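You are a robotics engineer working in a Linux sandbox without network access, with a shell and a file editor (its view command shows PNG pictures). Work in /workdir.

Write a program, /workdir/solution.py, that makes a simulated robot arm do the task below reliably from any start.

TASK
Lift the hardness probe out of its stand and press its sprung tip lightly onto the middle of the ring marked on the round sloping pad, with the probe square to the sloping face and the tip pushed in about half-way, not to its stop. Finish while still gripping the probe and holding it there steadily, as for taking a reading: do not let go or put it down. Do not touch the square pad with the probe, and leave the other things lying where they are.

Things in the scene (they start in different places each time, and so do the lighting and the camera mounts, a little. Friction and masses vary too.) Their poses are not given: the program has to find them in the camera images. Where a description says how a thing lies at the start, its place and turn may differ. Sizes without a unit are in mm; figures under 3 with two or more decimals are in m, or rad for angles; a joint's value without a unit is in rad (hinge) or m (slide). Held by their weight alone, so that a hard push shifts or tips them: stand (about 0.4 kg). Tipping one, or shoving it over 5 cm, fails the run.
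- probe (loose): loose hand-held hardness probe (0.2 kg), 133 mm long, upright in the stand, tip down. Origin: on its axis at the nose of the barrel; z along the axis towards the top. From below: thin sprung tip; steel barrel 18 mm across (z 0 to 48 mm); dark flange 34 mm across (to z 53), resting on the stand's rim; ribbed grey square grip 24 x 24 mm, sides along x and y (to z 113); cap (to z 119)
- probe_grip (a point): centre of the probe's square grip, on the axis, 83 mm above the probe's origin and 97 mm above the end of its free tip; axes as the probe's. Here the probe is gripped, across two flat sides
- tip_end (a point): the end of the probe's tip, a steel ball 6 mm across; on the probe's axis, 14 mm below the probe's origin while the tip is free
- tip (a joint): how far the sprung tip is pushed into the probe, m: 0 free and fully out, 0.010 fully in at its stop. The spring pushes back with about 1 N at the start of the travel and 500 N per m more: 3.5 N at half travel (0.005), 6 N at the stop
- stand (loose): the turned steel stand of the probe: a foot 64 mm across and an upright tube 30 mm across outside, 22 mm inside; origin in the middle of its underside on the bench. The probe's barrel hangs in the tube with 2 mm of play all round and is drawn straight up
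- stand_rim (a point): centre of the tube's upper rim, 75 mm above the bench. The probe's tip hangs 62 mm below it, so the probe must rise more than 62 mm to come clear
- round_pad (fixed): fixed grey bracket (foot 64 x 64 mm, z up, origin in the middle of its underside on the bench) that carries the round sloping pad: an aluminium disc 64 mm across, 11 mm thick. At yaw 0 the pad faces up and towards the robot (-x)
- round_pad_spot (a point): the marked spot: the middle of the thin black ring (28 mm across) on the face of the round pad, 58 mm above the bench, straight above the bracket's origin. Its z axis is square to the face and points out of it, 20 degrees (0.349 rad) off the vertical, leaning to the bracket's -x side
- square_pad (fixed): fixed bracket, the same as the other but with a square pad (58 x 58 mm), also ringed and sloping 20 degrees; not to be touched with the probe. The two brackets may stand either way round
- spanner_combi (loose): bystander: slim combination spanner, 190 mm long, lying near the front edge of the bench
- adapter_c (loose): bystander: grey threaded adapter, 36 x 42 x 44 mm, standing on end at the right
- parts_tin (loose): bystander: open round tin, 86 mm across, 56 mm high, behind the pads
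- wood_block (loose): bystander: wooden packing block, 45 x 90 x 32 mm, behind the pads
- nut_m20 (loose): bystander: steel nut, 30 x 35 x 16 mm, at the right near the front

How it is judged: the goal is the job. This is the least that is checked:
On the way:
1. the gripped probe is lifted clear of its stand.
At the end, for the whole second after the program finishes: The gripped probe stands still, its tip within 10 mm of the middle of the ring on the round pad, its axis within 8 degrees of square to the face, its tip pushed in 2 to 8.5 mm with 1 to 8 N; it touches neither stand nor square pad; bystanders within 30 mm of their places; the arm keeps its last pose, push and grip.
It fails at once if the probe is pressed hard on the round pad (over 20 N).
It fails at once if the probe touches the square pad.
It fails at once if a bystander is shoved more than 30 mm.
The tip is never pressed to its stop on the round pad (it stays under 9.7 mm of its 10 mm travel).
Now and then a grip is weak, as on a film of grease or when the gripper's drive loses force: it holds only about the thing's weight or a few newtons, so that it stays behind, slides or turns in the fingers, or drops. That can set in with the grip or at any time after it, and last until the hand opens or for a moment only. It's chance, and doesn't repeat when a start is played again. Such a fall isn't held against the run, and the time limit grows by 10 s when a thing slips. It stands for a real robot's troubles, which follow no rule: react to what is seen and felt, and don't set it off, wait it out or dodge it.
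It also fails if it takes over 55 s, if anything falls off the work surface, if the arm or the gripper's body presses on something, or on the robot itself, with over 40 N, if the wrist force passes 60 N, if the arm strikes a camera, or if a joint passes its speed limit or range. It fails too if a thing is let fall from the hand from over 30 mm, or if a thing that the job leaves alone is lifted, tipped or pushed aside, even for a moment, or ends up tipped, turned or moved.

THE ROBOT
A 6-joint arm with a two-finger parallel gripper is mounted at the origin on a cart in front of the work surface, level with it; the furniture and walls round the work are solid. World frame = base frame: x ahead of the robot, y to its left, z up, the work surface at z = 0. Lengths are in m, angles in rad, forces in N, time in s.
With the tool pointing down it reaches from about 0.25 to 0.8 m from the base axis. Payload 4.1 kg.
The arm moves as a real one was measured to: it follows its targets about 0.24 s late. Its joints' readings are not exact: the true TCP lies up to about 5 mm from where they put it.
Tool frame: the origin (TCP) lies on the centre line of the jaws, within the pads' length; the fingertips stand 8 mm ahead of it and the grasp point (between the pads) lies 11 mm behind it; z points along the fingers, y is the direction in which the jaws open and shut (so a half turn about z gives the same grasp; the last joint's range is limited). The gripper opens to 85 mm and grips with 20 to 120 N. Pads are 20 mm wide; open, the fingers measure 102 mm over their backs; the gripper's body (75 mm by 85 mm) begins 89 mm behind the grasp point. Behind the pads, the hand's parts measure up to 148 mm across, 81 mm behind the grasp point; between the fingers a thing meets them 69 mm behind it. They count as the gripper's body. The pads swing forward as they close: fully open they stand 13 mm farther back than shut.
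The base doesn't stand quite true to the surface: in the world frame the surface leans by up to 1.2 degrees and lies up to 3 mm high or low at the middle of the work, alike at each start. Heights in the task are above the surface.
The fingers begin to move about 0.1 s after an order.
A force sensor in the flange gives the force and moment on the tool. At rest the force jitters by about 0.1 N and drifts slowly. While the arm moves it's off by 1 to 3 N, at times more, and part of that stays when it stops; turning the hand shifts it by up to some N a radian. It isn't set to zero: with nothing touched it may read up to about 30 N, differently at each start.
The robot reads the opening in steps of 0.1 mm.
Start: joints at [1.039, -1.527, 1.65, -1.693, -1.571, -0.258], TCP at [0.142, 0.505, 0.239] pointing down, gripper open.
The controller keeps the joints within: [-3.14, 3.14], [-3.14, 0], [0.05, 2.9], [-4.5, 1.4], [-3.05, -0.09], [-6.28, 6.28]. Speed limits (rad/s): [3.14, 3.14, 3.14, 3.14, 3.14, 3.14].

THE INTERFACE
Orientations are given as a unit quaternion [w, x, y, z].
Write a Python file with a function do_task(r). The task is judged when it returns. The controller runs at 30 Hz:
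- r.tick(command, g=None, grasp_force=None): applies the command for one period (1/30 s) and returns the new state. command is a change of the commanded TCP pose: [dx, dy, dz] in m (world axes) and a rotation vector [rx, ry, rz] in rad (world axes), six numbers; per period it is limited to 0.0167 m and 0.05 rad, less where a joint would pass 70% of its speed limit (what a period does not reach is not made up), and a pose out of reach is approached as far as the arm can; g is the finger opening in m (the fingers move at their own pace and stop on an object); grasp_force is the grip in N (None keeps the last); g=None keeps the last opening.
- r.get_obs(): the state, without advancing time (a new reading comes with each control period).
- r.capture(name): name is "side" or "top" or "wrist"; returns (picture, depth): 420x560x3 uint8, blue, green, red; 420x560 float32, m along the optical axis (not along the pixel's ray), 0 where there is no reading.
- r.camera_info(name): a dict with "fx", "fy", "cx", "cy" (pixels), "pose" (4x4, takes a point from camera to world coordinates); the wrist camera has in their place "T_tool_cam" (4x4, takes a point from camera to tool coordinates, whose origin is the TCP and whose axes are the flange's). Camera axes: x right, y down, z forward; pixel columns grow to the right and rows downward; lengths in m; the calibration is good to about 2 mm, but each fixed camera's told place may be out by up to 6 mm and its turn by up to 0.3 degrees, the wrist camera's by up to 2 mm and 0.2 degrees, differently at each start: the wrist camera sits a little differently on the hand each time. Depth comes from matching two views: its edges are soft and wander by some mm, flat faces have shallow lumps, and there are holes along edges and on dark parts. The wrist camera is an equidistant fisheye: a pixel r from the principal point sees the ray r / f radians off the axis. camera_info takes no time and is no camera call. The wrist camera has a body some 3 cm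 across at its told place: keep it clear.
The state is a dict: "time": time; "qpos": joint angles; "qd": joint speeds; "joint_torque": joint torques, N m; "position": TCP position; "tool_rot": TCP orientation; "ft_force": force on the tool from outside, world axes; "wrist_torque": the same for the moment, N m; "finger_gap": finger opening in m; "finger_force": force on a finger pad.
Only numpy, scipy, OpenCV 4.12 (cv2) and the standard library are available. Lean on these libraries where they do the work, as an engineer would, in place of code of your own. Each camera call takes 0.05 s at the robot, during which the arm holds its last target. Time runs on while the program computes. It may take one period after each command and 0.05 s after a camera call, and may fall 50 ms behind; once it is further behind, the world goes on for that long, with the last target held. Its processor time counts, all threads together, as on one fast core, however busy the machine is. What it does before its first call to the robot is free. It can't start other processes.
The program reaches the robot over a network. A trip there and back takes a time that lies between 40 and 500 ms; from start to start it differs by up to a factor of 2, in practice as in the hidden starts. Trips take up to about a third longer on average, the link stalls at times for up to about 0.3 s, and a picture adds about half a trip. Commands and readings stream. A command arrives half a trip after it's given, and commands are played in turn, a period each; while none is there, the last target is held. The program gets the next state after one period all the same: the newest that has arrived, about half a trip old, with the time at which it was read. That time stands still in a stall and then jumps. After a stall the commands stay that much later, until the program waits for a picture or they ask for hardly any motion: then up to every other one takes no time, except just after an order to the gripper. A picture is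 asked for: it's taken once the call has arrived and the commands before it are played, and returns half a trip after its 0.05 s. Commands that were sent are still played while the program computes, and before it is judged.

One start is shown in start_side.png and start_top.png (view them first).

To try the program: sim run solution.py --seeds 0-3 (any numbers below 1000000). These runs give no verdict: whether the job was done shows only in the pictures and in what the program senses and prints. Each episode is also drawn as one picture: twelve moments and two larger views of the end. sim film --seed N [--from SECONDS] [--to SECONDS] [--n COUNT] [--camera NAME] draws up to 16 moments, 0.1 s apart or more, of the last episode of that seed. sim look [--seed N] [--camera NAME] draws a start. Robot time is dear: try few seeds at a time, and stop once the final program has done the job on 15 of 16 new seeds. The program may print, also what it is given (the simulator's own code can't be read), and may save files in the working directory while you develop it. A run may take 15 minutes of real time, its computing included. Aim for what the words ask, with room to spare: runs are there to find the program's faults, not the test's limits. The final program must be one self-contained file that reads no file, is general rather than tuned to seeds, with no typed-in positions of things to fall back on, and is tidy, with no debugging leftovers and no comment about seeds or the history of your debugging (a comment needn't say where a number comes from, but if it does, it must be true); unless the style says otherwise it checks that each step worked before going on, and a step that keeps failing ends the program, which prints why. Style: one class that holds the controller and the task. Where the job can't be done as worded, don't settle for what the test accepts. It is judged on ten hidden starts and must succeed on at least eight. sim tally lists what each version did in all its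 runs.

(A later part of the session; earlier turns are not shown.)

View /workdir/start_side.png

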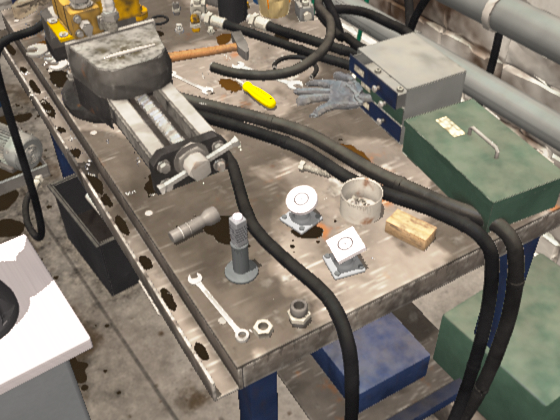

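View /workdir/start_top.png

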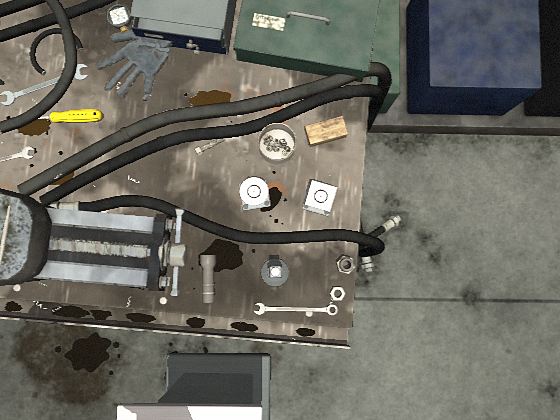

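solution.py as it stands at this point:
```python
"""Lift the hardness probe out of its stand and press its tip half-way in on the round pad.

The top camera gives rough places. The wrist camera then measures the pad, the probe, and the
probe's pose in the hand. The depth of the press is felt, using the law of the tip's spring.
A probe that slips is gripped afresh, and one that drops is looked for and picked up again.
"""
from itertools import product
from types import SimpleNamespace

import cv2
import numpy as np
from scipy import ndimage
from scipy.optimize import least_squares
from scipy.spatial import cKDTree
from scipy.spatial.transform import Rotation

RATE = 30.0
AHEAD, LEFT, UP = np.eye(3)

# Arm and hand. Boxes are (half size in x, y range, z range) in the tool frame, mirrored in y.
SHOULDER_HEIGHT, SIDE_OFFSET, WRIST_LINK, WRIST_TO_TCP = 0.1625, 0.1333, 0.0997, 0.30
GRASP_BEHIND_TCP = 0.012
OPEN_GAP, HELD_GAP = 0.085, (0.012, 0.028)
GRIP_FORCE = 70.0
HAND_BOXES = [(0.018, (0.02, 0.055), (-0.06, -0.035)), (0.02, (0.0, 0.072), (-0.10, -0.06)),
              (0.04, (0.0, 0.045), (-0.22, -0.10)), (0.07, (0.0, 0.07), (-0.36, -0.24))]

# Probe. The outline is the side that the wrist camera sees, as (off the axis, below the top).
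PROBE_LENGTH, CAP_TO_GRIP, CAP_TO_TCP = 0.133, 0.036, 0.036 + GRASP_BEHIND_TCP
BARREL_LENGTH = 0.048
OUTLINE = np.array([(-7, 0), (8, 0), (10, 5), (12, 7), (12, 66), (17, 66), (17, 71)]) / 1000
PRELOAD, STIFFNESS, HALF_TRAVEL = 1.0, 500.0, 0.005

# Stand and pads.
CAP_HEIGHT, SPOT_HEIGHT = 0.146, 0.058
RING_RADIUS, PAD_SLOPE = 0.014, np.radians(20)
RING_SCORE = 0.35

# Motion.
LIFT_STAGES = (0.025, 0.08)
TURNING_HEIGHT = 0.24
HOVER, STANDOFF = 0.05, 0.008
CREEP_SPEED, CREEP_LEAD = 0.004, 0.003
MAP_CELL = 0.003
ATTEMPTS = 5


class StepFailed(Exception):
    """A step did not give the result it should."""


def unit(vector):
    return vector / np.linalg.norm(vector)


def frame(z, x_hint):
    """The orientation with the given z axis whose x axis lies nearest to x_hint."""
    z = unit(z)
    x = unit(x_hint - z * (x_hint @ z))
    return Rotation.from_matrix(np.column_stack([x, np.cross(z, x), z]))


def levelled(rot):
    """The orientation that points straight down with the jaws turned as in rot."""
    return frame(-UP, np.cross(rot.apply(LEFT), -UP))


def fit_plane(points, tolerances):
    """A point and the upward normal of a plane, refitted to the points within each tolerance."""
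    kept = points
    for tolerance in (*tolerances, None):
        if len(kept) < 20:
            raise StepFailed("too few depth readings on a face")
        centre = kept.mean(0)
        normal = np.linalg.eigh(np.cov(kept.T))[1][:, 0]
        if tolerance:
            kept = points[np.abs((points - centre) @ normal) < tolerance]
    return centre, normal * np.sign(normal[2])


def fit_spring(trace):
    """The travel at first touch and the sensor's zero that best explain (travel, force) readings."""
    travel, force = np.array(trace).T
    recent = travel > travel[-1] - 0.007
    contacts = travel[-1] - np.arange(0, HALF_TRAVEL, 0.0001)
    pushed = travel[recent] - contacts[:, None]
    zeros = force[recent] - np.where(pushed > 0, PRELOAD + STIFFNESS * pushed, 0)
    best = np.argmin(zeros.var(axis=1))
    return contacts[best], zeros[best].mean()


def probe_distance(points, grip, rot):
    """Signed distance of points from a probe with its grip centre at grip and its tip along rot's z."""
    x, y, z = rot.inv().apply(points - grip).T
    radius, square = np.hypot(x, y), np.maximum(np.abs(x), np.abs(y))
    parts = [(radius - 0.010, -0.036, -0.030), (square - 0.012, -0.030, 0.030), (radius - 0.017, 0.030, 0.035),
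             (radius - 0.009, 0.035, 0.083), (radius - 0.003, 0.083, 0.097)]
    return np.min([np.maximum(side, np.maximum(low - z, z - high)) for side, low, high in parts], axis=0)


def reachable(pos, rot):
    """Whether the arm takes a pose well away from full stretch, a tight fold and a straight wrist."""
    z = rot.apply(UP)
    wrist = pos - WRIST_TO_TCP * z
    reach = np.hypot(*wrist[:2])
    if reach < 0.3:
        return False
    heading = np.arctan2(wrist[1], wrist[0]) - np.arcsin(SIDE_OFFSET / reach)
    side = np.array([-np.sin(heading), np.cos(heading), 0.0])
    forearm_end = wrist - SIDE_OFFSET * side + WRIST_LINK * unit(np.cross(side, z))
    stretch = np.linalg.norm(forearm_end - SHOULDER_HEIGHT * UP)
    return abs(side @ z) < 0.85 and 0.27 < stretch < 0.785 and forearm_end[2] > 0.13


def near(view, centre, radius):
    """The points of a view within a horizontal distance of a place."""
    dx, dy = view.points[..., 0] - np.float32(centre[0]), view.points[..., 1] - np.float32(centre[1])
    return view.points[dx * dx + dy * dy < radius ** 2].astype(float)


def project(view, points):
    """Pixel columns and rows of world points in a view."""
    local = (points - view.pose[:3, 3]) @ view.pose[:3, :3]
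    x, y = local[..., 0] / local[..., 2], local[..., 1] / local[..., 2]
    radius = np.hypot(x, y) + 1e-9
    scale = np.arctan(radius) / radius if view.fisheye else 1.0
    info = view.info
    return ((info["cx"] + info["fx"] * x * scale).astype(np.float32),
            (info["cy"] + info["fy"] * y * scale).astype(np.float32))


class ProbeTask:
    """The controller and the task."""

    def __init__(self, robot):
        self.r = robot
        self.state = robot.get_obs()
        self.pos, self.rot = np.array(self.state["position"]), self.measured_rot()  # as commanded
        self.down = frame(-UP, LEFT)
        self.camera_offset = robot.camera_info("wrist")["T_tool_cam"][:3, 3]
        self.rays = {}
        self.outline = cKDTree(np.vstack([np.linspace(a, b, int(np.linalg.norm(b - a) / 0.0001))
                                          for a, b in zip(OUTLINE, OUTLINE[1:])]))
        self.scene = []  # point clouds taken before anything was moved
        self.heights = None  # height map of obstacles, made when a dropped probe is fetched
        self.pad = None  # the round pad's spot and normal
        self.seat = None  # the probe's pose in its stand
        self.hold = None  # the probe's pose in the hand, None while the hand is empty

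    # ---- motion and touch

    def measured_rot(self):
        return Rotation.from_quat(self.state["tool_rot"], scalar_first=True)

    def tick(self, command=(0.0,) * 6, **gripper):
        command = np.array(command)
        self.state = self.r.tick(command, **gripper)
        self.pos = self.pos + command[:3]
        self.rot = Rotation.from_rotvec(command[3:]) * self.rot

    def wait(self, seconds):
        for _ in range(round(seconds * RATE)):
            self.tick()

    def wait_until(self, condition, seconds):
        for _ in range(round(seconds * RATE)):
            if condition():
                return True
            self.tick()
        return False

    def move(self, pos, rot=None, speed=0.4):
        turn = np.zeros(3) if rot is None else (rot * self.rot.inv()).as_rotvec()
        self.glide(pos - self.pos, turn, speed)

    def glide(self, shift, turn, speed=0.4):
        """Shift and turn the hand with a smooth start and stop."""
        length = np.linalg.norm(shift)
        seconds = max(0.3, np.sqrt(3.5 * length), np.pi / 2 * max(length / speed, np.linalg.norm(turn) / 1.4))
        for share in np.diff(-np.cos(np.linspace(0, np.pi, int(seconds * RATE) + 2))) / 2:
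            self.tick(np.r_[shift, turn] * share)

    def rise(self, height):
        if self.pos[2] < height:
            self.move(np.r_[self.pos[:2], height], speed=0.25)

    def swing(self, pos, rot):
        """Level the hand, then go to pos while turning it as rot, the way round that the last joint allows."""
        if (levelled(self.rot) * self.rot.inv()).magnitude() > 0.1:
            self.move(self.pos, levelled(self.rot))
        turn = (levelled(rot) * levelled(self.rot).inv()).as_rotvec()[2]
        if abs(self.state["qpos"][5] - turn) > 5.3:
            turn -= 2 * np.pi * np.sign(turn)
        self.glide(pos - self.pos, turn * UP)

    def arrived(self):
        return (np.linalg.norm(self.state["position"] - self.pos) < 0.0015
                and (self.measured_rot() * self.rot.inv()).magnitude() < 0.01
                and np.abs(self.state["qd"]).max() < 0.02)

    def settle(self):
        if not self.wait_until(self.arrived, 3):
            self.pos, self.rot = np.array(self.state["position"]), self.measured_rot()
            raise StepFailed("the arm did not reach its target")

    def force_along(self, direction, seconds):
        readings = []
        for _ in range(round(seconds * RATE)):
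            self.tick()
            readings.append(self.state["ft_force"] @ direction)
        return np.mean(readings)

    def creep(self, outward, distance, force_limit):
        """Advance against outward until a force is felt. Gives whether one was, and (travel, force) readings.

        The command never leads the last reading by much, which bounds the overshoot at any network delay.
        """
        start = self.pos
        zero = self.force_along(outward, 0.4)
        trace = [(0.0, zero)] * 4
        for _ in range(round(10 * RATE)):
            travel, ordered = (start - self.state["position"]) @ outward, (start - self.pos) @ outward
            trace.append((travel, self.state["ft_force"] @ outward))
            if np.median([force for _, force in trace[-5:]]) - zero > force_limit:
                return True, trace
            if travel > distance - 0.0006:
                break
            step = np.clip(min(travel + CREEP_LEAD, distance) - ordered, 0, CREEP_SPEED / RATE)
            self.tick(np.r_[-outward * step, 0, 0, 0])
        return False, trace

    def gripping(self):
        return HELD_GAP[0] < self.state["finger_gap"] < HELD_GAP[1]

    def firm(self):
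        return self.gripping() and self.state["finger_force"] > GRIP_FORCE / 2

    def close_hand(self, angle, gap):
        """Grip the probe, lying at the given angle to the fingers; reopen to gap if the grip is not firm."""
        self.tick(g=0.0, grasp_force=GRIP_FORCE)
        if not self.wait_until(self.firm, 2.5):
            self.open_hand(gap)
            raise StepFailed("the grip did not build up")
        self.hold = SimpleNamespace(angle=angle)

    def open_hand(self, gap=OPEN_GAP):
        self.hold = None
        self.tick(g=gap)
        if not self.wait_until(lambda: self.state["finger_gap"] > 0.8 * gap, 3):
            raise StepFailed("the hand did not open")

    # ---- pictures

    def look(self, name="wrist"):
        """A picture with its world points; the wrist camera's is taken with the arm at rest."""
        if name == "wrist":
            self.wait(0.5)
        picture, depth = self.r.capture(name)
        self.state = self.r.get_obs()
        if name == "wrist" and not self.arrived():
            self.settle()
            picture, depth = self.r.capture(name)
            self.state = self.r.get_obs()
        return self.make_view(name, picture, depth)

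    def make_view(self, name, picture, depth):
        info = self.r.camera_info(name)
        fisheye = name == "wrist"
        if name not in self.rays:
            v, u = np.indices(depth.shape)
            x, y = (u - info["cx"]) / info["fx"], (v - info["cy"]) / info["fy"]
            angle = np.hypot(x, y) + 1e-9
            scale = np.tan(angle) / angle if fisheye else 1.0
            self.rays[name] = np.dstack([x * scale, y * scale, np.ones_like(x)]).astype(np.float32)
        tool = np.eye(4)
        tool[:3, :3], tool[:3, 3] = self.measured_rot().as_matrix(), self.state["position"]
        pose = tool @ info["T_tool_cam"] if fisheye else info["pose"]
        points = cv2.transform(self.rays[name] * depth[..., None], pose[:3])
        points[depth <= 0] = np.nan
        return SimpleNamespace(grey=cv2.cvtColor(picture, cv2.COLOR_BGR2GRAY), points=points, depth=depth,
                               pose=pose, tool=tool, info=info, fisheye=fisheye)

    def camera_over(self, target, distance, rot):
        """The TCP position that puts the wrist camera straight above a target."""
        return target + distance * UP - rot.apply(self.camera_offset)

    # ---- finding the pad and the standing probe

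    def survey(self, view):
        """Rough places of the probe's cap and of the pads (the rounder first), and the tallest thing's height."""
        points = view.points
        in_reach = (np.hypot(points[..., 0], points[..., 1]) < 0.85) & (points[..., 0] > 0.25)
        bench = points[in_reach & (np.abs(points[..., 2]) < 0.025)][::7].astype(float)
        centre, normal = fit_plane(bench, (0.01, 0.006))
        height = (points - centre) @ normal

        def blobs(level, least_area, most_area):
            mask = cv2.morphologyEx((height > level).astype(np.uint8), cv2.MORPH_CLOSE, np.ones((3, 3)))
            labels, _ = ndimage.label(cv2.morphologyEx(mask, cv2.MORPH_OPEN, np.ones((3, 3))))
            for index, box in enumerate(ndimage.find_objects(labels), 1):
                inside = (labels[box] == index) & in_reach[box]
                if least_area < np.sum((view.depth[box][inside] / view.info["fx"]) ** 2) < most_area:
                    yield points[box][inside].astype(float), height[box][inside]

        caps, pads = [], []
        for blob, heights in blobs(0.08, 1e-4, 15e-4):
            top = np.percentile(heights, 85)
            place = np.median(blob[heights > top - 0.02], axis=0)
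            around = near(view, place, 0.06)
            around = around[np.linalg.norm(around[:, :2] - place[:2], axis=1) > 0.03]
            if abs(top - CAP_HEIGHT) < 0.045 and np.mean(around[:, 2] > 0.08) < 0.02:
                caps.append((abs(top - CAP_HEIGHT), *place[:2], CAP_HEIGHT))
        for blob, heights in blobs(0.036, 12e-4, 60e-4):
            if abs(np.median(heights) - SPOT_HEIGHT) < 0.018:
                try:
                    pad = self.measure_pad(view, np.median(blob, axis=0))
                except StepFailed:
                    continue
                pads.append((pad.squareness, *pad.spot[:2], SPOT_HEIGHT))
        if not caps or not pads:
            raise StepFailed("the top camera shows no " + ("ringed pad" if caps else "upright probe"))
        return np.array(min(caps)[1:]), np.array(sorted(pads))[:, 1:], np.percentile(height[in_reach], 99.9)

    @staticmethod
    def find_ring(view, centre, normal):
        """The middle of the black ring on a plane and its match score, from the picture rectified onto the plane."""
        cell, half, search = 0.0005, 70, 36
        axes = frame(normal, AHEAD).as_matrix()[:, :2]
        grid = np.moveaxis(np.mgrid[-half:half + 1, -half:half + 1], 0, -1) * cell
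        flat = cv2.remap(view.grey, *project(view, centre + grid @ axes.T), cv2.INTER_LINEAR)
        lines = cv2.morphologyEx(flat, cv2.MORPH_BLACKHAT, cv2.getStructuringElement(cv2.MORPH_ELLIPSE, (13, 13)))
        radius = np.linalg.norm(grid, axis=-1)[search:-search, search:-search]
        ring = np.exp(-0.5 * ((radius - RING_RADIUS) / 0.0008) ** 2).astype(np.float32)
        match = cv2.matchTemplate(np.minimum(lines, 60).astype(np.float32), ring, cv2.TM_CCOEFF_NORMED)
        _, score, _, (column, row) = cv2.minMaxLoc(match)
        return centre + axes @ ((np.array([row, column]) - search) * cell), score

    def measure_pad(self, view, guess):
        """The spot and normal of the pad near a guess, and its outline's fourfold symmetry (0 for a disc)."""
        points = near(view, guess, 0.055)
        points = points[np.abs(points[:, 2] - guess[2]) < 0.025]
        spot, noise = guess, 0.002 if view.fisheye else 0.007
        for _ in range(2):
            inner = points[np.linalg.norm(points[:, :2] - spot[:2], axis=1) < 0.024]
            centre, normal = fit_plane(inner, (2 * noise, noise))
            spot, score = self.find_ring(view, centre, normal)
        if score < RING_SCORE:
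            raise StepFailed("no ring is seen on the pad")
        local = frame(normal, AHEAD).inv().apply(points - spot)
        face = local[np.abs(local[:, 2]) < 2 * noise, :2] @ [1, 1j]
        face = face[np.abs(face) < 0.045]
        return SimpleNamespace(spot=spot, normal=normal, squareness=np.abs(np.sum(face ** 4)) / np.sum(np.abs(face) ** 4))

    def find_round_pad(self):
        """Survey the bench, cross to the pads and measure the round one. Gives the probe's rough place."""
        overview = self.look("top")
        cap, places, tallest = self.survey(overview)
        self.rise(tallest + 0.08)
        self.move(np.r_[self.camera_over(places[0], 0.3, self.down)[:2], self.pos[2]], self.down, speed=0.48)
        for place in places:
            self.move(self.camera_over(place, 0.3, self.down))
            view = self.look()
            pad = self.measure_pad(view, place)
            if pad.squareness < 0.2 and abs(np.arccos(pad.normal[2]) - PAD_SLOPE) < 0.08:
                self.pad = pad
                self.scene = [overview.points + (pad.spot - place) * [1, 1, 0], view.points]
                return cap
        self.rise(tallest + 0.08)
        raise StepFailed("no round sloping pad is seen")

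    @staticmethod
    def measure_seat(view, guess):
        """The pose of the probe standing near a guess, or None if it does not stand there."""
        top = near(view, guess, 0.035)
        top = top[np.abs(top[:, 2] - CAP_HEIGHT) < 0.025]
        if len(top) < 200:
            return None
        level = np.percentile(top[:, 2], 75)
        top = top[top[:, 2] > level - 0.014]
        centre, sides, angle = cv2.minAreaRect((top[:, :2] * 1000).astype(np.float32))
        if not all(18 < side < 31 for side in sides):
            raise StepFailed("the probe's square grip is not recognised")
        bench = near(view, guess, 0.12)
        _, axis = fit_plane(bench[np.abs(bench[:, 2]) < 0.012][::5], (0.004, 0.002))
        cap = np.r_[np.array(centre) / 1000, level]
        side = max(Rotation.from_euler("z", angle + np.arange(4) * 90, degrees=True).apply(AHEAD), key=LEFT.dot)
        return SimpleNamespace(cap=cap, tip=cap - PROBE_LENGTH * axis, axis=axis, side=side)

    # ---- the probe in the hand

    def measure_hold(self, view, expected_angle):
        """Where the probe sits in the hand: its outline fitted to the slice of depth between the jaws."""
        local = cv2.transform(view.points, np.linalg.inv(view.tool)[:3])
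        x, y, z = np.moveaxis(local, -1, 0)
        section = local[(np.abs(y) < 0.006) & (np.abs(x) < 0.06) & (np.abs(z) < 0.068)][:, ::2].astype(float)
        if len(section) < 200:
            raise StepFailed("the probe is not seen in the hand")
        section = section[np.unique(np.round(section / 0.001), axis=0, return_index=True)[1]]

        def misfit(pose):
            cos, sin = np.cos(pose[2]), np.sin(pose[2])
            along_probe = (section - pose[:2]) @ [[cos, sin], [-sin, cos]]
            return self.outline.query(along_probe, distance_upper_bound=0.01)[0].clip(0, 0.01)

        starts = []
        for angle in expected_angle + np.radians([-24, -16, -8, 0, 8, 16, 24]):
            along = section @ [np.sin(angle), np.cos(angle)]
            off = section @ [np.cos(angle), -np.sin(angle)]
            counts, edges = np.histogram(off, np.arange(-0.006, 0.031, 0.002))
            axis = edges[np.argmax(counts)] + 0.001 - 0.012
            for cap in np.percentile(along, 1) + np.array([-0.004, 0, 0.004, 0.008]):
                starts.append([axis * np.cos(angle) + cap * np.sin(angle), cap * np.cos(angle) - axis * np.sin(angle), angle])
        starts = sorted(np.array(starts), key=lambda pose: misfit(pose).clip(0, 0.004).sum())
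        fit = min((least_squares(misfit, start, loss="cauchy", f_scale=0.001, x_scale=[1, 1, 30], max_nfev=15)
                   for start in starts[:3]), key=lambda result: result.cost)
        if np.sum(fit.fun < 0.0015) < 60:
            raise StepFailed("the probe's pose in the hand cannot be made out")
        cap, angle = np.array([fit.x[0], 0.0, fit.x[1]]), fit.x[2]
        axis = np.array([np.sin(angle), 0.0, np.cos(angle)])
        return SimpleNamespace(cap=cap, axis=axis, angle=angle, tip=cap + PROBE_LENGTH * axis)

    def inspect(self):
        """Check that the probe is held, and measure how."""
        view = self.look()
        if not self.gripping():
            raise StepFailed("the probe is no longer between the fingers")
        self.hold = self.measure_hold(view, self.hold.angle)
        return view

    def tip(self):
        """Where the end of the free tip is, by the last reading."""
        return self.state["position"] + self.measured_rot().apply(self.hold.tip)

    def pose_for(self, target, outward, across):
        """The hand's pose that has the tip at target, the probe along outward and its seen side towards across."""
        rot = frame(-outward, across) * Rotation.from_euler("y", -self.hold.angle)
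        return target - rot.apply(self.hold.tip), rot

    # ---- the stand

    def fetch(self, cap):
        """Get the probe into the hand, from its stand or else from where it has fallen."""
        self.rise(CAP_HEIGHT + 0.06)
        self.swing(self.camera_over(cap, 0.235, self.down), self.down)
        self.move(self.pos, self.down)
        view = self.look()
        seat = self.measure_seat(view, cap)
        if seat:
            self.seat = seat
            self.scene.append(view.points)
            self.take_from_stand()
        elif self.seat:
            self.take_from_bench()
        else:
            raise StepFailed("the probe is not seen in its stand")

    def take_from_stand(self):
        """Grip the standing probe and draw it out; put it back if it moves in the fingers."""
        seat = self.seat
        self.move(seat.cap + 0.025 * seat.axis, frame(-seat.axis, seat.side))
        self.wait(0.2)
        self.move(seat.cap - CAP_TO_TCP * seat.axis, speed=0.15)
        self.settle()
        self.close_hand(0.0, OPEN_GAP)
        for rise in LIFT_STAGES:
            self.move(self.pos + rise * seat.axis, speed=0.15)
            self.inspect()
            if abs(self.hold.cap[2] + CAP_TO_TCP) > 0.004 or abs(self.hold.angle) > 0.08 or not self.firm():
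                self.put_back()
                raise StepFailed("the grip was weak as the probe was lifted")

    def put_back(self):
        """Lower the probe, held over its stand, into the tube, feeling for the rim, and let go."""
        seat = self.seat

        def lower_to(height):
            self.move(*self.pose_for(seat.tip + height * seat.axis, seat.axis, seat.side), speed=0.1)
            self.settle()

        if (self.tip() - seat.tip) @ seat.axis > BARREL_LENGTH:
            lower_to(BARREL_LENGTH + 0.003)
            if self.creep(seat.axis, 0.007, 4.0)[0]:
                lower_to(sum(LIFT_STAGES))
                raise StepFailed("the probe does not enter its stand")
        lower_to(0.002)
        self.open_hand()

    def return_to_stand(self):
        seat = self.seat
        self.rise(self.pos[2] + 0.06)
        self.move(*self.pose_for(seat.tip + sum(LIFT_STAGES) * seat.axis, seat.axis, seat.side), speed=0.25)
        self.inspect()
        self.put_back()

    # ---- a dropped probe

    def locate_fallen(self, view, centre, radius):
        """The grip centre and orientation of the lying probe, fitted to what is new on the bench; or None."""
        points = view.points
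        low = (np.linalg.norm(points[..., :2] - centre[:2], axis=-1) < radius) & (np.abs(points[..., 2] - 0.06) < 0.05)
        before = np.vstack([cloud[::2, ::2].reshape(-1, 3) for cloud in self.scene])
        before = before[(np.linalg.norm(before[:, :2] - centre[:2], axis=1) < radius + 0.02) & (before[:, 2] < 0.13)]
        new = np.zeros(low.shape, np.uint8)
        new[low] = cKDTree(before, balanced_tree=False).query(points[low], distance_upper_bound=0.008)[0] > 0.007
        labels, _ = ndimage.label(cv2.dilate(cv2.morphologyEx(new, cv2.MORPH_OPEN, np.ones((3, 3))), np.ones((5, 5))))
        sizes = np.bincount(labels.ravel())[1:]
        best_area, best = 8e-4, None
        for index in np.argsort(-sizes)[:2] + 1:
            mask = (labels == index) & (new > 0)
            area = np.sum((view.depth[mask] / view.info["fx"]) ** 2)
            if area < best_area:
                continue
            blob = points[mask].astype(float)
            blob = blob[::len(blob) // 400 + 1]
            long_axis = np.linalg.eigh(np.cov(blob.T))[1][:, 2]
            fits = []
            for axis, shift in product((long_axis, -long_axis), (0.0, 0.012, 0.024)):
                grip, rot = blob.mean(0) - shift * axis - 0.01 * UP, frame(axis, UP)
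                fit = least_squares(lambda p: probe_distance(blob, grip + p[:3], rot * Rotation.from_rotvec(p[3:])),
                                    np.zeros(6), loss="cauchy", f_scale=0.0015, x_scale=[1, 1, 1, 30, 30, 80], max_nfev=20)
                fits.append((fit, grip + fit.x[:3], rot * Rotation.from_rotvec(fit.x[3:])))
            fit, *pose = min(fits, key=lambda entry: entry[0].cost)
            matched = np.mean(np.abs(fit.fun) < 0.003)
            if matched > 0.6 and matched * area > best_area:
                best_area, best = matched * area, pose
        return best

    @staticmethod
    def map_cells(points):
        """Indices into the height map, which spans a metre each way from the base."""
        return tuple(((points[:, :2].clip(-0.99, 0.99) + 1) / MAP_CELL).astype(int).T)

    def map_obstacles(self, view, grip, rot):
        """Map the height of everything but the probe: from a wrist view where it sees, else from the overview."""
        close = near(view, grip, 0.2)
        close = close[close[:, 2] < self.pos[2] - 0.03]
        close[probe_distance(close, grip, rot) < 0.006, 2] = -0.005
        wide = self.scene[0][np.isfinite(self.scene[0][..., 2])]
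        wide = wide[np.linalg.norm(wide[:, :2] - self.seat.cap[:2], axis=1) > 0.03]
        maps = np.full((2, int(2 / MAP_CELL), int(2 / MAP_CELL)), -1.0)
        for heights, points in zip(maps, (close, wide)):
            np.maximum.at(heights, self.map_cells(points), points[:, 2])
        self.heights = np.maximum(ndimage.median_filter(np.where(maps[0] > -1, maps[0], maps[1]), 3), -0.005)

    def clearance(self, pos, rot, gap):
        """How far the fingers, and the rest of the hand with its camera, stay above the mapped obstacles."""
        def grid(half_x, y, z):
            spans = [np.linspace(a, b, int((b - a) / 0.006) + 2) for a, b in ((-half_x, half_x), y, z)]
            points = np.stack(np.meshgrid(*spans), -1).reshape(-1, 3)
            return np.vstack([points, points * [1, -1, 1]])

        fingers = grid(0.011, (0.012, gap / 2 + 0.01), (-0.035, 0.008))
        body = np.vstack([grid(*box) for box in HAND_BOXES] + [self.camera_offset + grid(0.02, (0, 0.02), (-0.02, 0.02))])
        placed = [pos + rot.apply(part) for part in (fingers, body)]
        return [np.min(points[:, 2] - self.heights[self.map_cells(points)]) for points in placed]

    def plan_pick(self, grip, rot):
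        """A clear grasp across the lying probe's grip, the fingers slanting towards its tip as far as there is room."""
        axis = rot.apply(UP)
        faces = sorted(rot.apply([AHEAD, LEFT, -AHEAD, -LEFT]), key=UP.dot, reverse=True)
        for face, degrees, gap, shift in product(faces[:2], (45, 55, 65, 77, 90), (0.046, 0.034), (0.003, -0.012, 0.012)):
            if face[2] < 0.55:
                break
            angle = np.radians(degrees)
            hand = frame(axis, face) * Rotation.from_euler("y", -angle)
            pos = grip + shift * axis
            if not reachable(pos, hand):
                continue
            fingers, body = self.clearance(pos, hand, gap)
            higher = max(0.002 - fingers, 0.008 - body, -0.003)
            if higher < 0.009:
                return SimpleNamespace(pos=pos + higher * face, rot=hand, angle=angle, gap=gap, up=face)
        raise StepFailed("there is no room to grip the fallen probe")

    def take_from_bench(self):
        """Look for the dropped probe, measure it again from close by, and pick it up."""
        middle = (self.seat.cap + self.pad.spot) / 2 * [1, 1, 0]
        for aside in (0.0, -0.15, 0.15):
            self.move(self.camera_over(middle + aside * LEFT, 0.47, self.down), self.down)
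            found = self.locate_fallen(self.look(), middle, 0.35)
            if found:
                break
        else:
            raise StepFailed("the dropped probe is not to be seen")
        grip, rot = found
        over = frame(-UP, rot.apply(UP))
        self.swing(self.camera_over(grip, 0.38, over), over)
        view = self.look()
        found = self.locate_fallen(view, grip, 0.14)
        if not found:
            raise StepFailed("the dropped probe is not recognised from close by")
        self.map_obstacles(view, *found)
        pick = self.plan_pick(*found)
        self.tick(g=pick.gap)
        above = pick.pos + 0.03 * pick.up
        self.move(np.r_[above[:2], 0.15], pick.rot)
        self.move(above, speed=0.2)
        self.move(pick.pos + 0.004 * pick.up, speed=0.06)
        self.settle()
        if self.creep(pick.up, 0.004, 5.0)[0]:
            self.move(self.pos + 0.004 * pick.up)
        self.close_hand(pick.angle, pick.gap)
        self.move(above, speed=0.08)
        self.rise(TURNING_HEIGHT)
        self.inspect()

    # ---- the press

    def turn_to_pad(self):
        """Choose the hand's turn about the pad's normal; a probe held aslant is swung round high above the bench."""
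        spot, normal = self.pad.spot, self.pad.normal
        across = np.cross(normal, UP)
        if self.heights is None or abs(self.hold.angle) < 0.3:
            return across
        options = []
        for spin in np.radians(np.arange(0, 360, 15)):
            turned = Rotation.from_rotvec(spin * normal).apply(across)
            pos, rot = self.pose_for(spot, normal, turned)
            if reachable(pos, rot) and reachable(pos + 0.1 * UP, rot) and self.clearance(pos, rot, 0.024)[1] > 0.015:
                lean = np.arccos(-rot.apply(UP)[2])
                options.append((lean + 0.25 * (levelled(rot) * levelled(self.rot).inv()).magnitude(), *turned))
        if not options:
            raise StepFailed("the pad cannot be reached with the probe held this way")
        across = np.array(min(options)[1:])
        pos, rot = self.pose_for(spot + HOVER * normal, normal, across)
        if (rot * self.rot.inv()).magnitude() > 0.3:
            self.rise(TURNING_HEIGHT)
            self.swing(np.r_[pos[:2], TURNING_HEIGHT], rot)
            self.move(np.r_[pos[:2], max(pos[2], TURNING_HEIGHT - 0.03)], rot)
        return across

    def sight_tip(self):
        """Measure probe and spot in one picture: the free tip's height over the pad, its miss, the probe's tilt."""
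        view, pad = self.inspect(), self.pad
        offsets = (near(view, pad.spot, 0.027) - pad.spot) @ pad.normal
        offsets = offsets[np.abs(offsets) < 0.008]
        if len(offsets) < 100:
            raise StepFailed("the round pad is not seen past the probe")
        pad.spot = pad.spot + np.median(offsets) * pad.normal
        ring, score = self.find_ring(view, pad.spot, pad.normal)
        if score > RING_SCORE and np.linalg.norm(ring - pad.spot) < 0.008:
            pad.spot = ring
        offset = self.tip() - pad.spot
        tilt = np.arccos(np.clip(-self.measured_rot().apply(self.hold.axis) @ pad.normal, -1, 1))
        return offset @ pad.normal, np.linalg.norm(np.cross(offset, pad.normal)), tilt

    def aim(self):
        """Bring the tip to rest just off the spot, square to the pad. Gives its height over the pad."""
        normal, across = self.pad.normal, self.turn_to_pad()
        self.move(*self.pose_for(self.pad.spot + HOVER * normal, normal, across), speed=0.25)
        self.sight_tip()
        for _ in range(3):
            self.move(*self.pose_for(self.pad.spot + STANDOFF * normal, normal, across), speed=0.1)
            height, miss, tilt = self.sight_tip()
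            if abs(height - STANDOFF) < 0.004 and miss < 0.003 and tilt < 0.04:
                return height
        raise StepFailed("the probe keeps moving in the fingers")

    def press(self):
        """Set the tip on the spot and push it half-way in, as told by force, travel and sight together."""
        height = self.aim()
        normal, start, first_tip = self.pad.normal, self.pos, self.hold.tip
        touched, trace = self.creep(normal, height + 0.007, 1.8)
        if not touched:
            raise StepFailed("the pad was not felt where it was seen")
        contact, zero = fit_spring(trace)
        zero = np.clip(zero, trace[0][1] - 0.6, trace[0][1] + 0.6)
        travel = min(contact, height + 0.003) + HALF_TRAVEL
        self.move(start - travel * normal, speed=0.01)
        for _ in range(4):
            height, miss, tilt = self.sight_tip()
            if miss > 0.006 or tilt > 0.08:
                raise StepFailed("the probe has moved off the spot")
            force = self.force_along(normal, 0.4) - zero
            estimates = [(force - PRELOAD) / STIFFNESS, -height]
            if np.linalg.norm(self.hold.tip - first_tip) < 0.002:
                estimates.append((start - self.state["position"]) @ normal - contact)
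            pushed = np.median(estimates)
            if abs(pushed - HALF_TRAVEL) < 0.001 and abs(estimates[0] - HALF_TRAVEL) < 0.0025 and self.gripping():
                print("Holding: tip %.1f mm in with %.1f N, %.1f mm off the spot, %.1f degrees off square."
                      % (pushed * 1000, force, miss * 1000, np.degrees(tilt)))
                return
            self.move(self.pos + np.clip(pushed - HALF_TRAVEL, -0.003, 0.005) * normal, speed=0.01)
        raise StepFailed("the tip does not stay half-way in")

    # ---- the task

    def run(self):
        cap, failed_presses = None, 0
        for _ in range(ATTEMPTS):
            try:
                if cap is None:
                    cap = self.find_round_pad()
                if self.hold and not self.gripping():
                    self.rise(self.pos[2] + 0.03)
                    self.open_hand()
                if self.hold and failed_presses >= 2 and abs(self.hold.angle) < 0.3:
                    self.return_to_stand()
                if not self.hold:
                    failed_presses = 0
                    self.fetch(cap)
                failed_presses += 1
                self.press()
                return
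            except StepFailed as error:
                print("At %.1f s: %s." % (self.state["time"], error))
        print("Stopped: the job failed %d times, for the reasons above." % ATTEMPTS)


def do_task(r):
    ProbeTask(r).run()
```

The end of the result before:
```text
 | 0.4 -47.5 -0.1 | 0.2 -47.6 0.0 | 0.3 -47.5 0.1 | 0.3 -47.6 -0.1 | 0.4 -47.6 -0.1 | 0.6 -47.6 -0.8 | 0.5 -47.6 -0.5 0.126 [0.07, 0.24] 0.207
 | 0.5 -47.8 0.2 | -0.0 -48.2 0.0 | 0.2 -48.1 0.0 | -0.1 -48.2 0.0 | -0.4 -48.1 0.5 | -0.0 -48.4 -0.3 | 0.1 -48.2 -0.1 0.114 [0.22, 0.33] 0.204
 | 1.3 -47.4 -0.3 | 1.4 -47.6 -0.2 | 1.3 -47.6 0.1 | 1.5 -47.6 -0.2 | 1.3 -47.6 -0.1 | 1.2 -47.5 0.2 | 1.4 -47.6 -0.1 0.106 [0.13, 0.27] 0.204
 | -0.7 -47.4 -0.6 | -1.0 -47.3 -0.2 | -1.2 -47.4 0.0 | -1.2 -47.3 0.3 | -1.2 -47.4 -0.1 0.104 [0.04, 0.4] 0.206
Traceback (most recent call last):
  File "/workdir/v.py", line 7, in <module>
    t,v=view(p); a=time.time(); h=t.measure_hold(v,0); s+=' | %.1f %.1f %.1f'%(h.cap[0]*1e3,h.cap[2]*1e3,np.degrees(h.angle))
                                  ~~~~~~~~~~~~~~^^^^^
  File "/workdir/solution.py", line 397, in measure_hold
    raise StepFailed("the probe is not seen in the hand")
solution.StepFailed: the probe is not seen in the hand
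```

```bash
cd /workdir; python3 - <<'E'
s=open('solution.py').read()
s=s.replace('''        self.rise(tallest + 0.08)
        raise StepFailed("no round sloping pad is seen")''','''        self.rise(tallest + 0.08)
        self.move(np.r_[home[:2], self.pos[2]], speed=0.48)
        raise StepFailed("no round sloping pad is seen")''')
s=s.replace('''        overview = self.look("top")
''','''        home, overview = self.pos, self.look("top")
''')
s=s.replace('''            pad = self.measure_pad(view, place)
            if pad.squareness < 0.2 and''','''            pad = self.measure_pad(view, place)
            if pad and pad.squareness < 0.2 and''')
s=s.replace('''            if abs(np.median(heights) - SPOT_HEIGHT) < 0.018:
                try:
                    pad = self.measure_pad(view, np.median(blob, axis=0))
                except StepFailed:
                    continue
                pads''','''            pad = abs(np.median(heights) - SPOT_HEIGHT) < 0.018 and self.measure_pad(view, np.median(blob, axis=0))
            if pad:
                pads''')
s=s.replace('''            centre, normal = fit_plane(inner, (2 * noise, noise))
            spot, score = self.find_ring(view, centre, normal)
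        if score < RING_SCORE:
            raise StepFailed("no ring is seen on the pad")
''','''            try:
                centre, normal = fit_plane(inner, (2 * noise, noise))
            except StepFailed:
                return None
            spot, score = self.find_ring(view, centre, normal)
        if score < RING_SCORE:
            return None
''')
s=s.replace('''"""The spot and normal of the pad near a guess, and its outline's fourfold symmetry (0 for a disc)."""''','''"""The ringed pad near a guess, or None: spot, normal, and its outline's fourfold symmetry (0 for a disc)."""''')
open('solution.py','w').write(s)
E
cat > inj.py <<'E'

# dev only: emulate a lost grip by briefly opening the fingers during the carry
class _Inj(_Rec):
    n=0; left=None; gripped=None
    def tick(s,c,**k):
        if k.get('g')==0.0 and s.gripped is None: s.gripped=s.p.copy(); s.at=np.random.default_rng(int(s.p[1]*-1e6)).uniform(*AT)
        if s.gripped is not None and s.left is None and TRIG: s.left=TICKS; k=dict(g=GAP); print('inject',s.p.round(3),s.r.get_obs()['time'])
        elif s.left is not None:
            s.left-=1
            if s.left==0: k=dict(g=0.0)
        return _Rec.tick(s,c,**k)
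_Rec0=_Rec
def do_task(r):
    w=_Inj(r)
    try: _do(w)
    finally:
        f='data/i_%d.pkl'%(int(_tm.time()*1000)%10**9); print(f); _pk.dump(w.D,open(f,'wb'))
E
cat > mk.sh <<'E'
# mk.sh TRIG AT TICKS GAP
cat solution.py rec.py > devi.py; sed "s/TRIG/$1/; s/\*AT/$2/; s/TICKS/$3/; s/g=GAP/g=$4/" inj.py >> devi.py
E
sh mk.sh "np.linalg.norm((s.p-s.gripped)[:2])>s.at" "0.05,0.15" 12 0.028; sim run devi.py --seeds 20-21
```

```text
seed 20: ran (49.43 s, 0.56 s of it while the program computed)
  peaks (forces smoothed over 0.04 s; joint_speed as a share of its limit): {'wrist_N': 5.08, 'joint_speed': 0.43}
  printed:
    inject [ 0.502 -0.18   0.195] 13.8833
    At 15.2 s: the probe is no longer between the fingers.
    Holding: tip 5.2 mm in with 3.6 N, 0.9 mm off the spot, 0.3 degrees off square.
    data/i_220076465.pkl
seed 21: ran (47.08 s, 0.4 s of it while the program computed)
  peaks (forces smoothed over 0.04 s; joint_speed as a share of its limit): {'wrist_N': 8.59, 'joint_speed': 0.4}
  printed:
    inject [ 0.52  -0.206  0.193] 15.575
    At 17.2 s: the probe is no longer between the fingers.
    Holding: tip 4.4 mm in with 3.0 N, 0.6 mm off the spot, 0.1 degrees off square.
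    data/i_220072105.pkl
seed 20 drawn, picture: /workdir/pics/film_17_20.png
seed 21 drawn, picture: /workdir/pics/film_17_21.png
2 run
```

View /workdir/pics/film_17_20.png

View /workdir/pics/film_17_21.png

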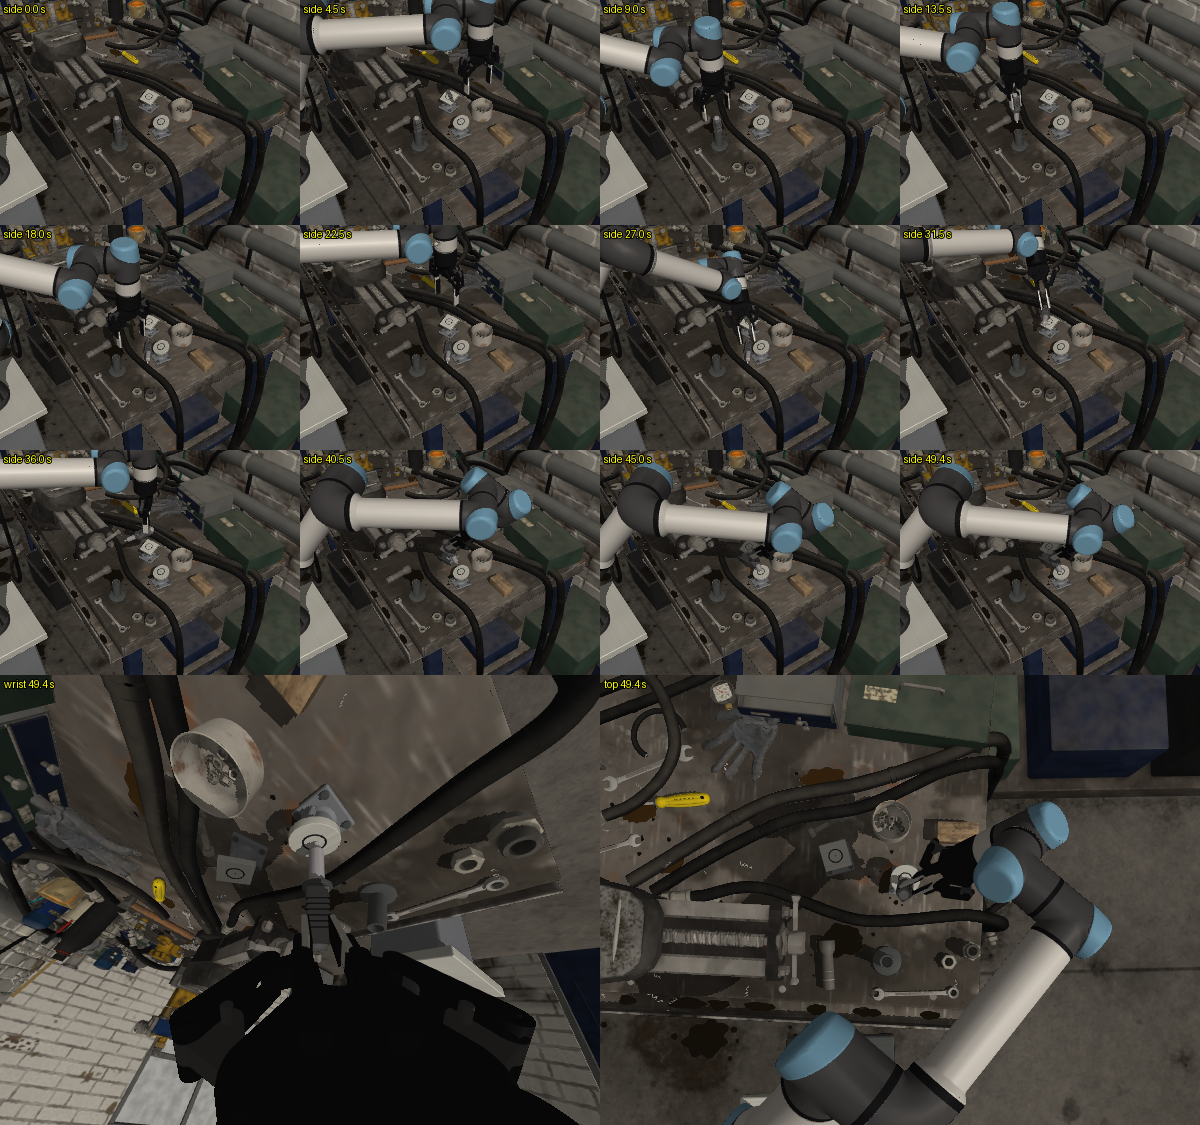

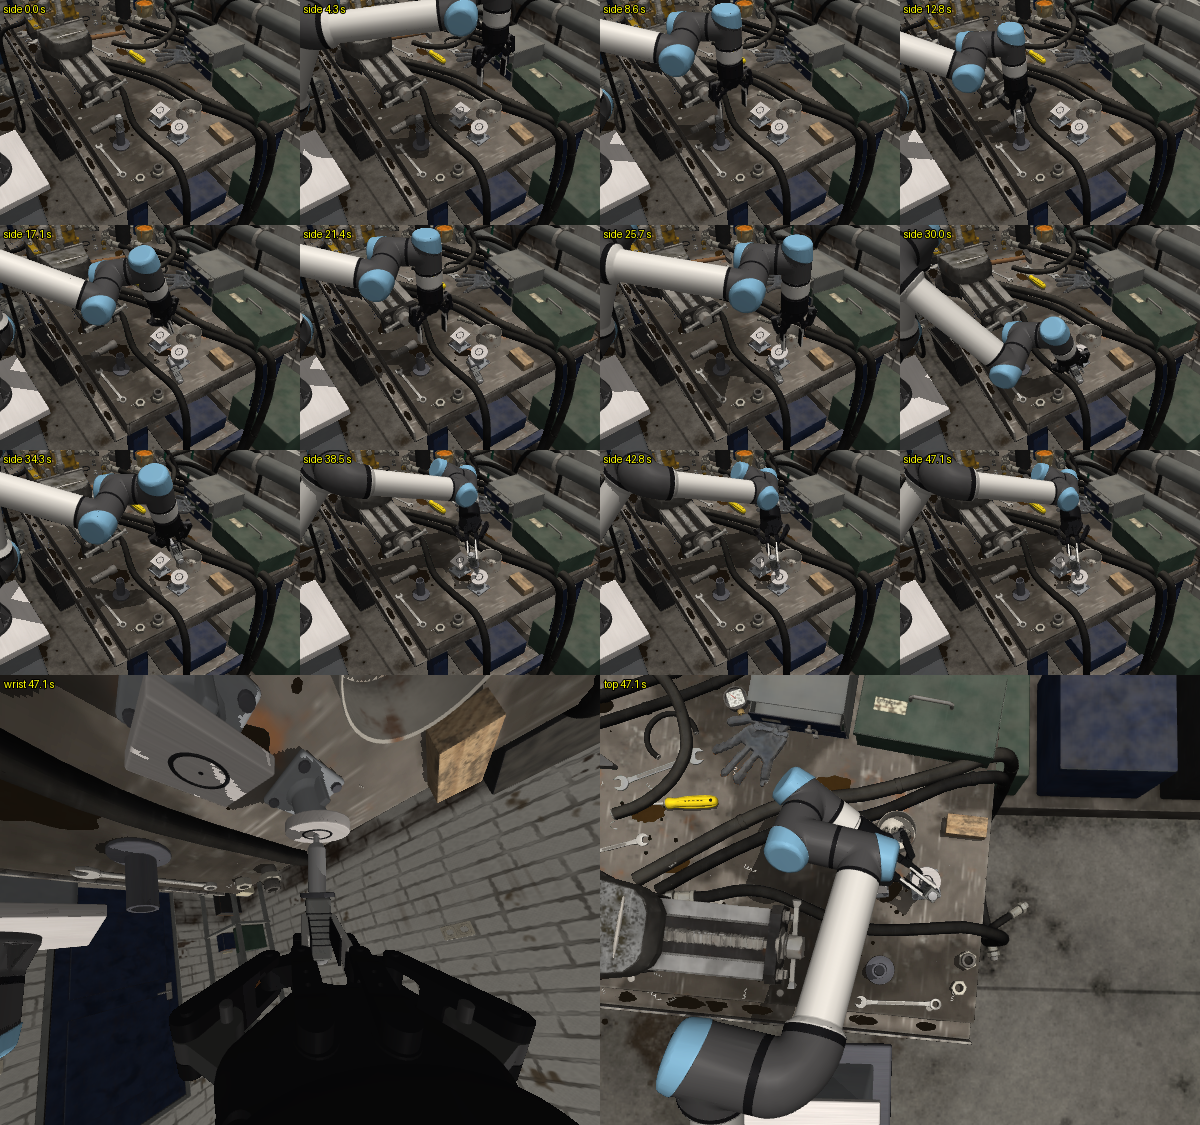

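```bash
cd /workdir; python3 - <<'E'
s=open('solution.py').read()
s=s.replace('''        if len(offsets) < 100:
            raise StepFailed("the round pad is not seen past the probe")
        pad.spot = pad.spot + np.median(offsets) * pad.normal
        ring, score = self.find_ring(view, pad.spot, pad.normal)
        if score > RING_SCORE and np.linalg.norm(ring - pad.spot) < 0.008:
            pad.spot = ring
''','''        if unit(view.pose[:3, 3] - pad.spot) @ pad.normal > 0.25:  # a grazing view would not improve the spot
            if len(offsets) < 100:
                raise StepFailed("the round pad is not seen past the probe")
            pad.spot = pad.spot + np.median(offsets) * pad.normal
            ring, score = self.find_ring(view, pad.spot, pad.normal)
            if score > RING_SCORE and np.linalg.norm(ring - pad.spot) < 0.008:
                pad.spot = ring
''')
s=s.replace('''        self.swing(self.camera_over(cap, 0.235, self.down), self.down)
''','''        if self.left_stand:
            self.take_from_bench()
            return
        self.swing(self.camera_over(cap, 0.235, self.down), self.down)
''')
s=s.replace('''        self.hold = None  # the probe's''','''        self.left_stand = False  # whether the probe has been carried away from its stand
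        self.hold = None  # the probe's''')
s=s.replace('''        lower_to(0.002)
''','''        lower_to(0.002)
        self.left_stand = False
''')
s=s.replace('''                raise StepFailed("the grip was weak as the probe was lifted")
''','''                raise StepFailed("the grip was weak as the probe was lifted")
        self.left_stand = True
''')
s=s.replace('''            self.move(self.camera_over(middle + aside * LEFT, 0.47, self.down), self.down)
''','''            self.swing(self.camera_over(middle + aside * LEFT, 0.47, self.down), self.down)
''')
s=s.replace('''        else:
            raise StepFailed("the dropped probe is not to be seen")''','''        else:
            self.left_stand = False  # it may have fallen back into the tube
            raise StepFailed("the dropped probe is not to be seen")''')
s=s.replace('''        self.move(self.pos, self.down)
        view''','''        view''')
s=s.replace('''        if (levelled(self.rot) * self.rot.inv()).magnitude() > 0.1:
            self.move(self.pos, levelled(self.rot))''','''        if (levelled(self.rot) * self.rot.inv()).magnitude() > 0.001:
            self.move(self.pos, levelled(self.rot))''')
open('solution.py','w').write(s)
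E
sh mk.sh "(s.p-s.gripped)[2]>s.at" "0.10,0.101" 2 0.025; sim run devi.py --seeds 22 | grep -v drawn
sh mk.sh "(s.p-s.gripped)[2]>s.at" "0.01,0.011" 20 0.025; sim run devi.py --seeds 23 | grep -v drawn
sh mk.sh "np.linalg.norm((s.p-s.gripped)[:2])>s.at" "0.08,0.09" 2 0.025; sim run devi.py --seeds 24 | grep -v drawn
sh mk.sh "np.linalg.norm((s.p-s.gripped)[:2])>0.1 and s.p[2]<s.at" "0.16,0.17" 12 0.028; sim run devi.py --seeds 25-26 | grep -v drawn
```

```text
seed 22: ran (42.06 s, 0.15 s of it while the program computed)
  peaks (forces smoothed over 0.04 s; joint_speed as a share of its limit): {'wrist_N': 5.37, 'joint_speed': 0.37}
  printed:
    inject [ 0.437 -0.228  0.201] 13.1
    At 20.2 s: the grip was weak as the probe was lifted.
    Holding: tip 4.1 mm in with 3.1 N, 1.2 mm off the spot, 0.1 degrees off square.
    data/i_220164668.pkl
1 run
seed 23: ran (31.72 s, 0.05 s of it while the program computed)
  peaks (forces smoothed over 0.04 s; joint_speed as a share of its limit): {'wrist_N': 7.83, 'joint_speed': 0.36}
  printed:
    inject [ 0.458 -0.222  0.113] 10.2833
    At 12.4 s: the grip was weak as the probe was lifted.
    Holding: tip 5.1 mm in with 3.5 N, 0.3 mm off the spot, 0.0 degrees off square.
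    data/i_220210352.pkl
1 run
seed 24: ran (33.61 s, 0.22 s of it while the program computed)
  peaks (forces smoothed over 0.04 s; joint_speed as a share of its limit): {'wrist_N': 6.12, 'joint_speed': 0.42}
  printed:
    At 13.8 s: the grip was weak as the probe was lifted.
    inject [ 0.534 -0.241  0.19 ] 23.35
    Holding: tip 5.8 mm in with 3.5 N, 1.8 mm off the spot, 0.7 degrees off square.
    data/i_220268307.pkl
1 run
seed 25: ran (59.44 s)
  peaks (forces smoothed over 0.04 s; joint_speed as a share of its limit): {'wrist_N': 33.41, 'joint_speed': 0.4}
  printed:
    inject [ 0.618 -0.308  0.16 ] 16.3083
    At 20.5 s: the arm did not reach its target.
    At 24.8 s: the arm did not reach its target.
    At 32.2 s: the probe does not enter its stand.
    Holding: tip 4.7 mm in with 3.1 N, 1.2 mm off the spot, 0.5 degrees off square.
    data/i_220399600.pkl
seed 26: stopped at 17.53 s: the force at the wrist passed 60 N (17.53 s, 0.12 s of it while the program computed)
  peaks (forces smoothed over 0.04 s; joint_speed as a share of its limit): {'wrist_N': 60.1, 'joint_speed': 0.38}
  printed:
    inject [ 0.6   -0.078  0.168] 16.475
    data/i_220327505.pkl
2 run
```

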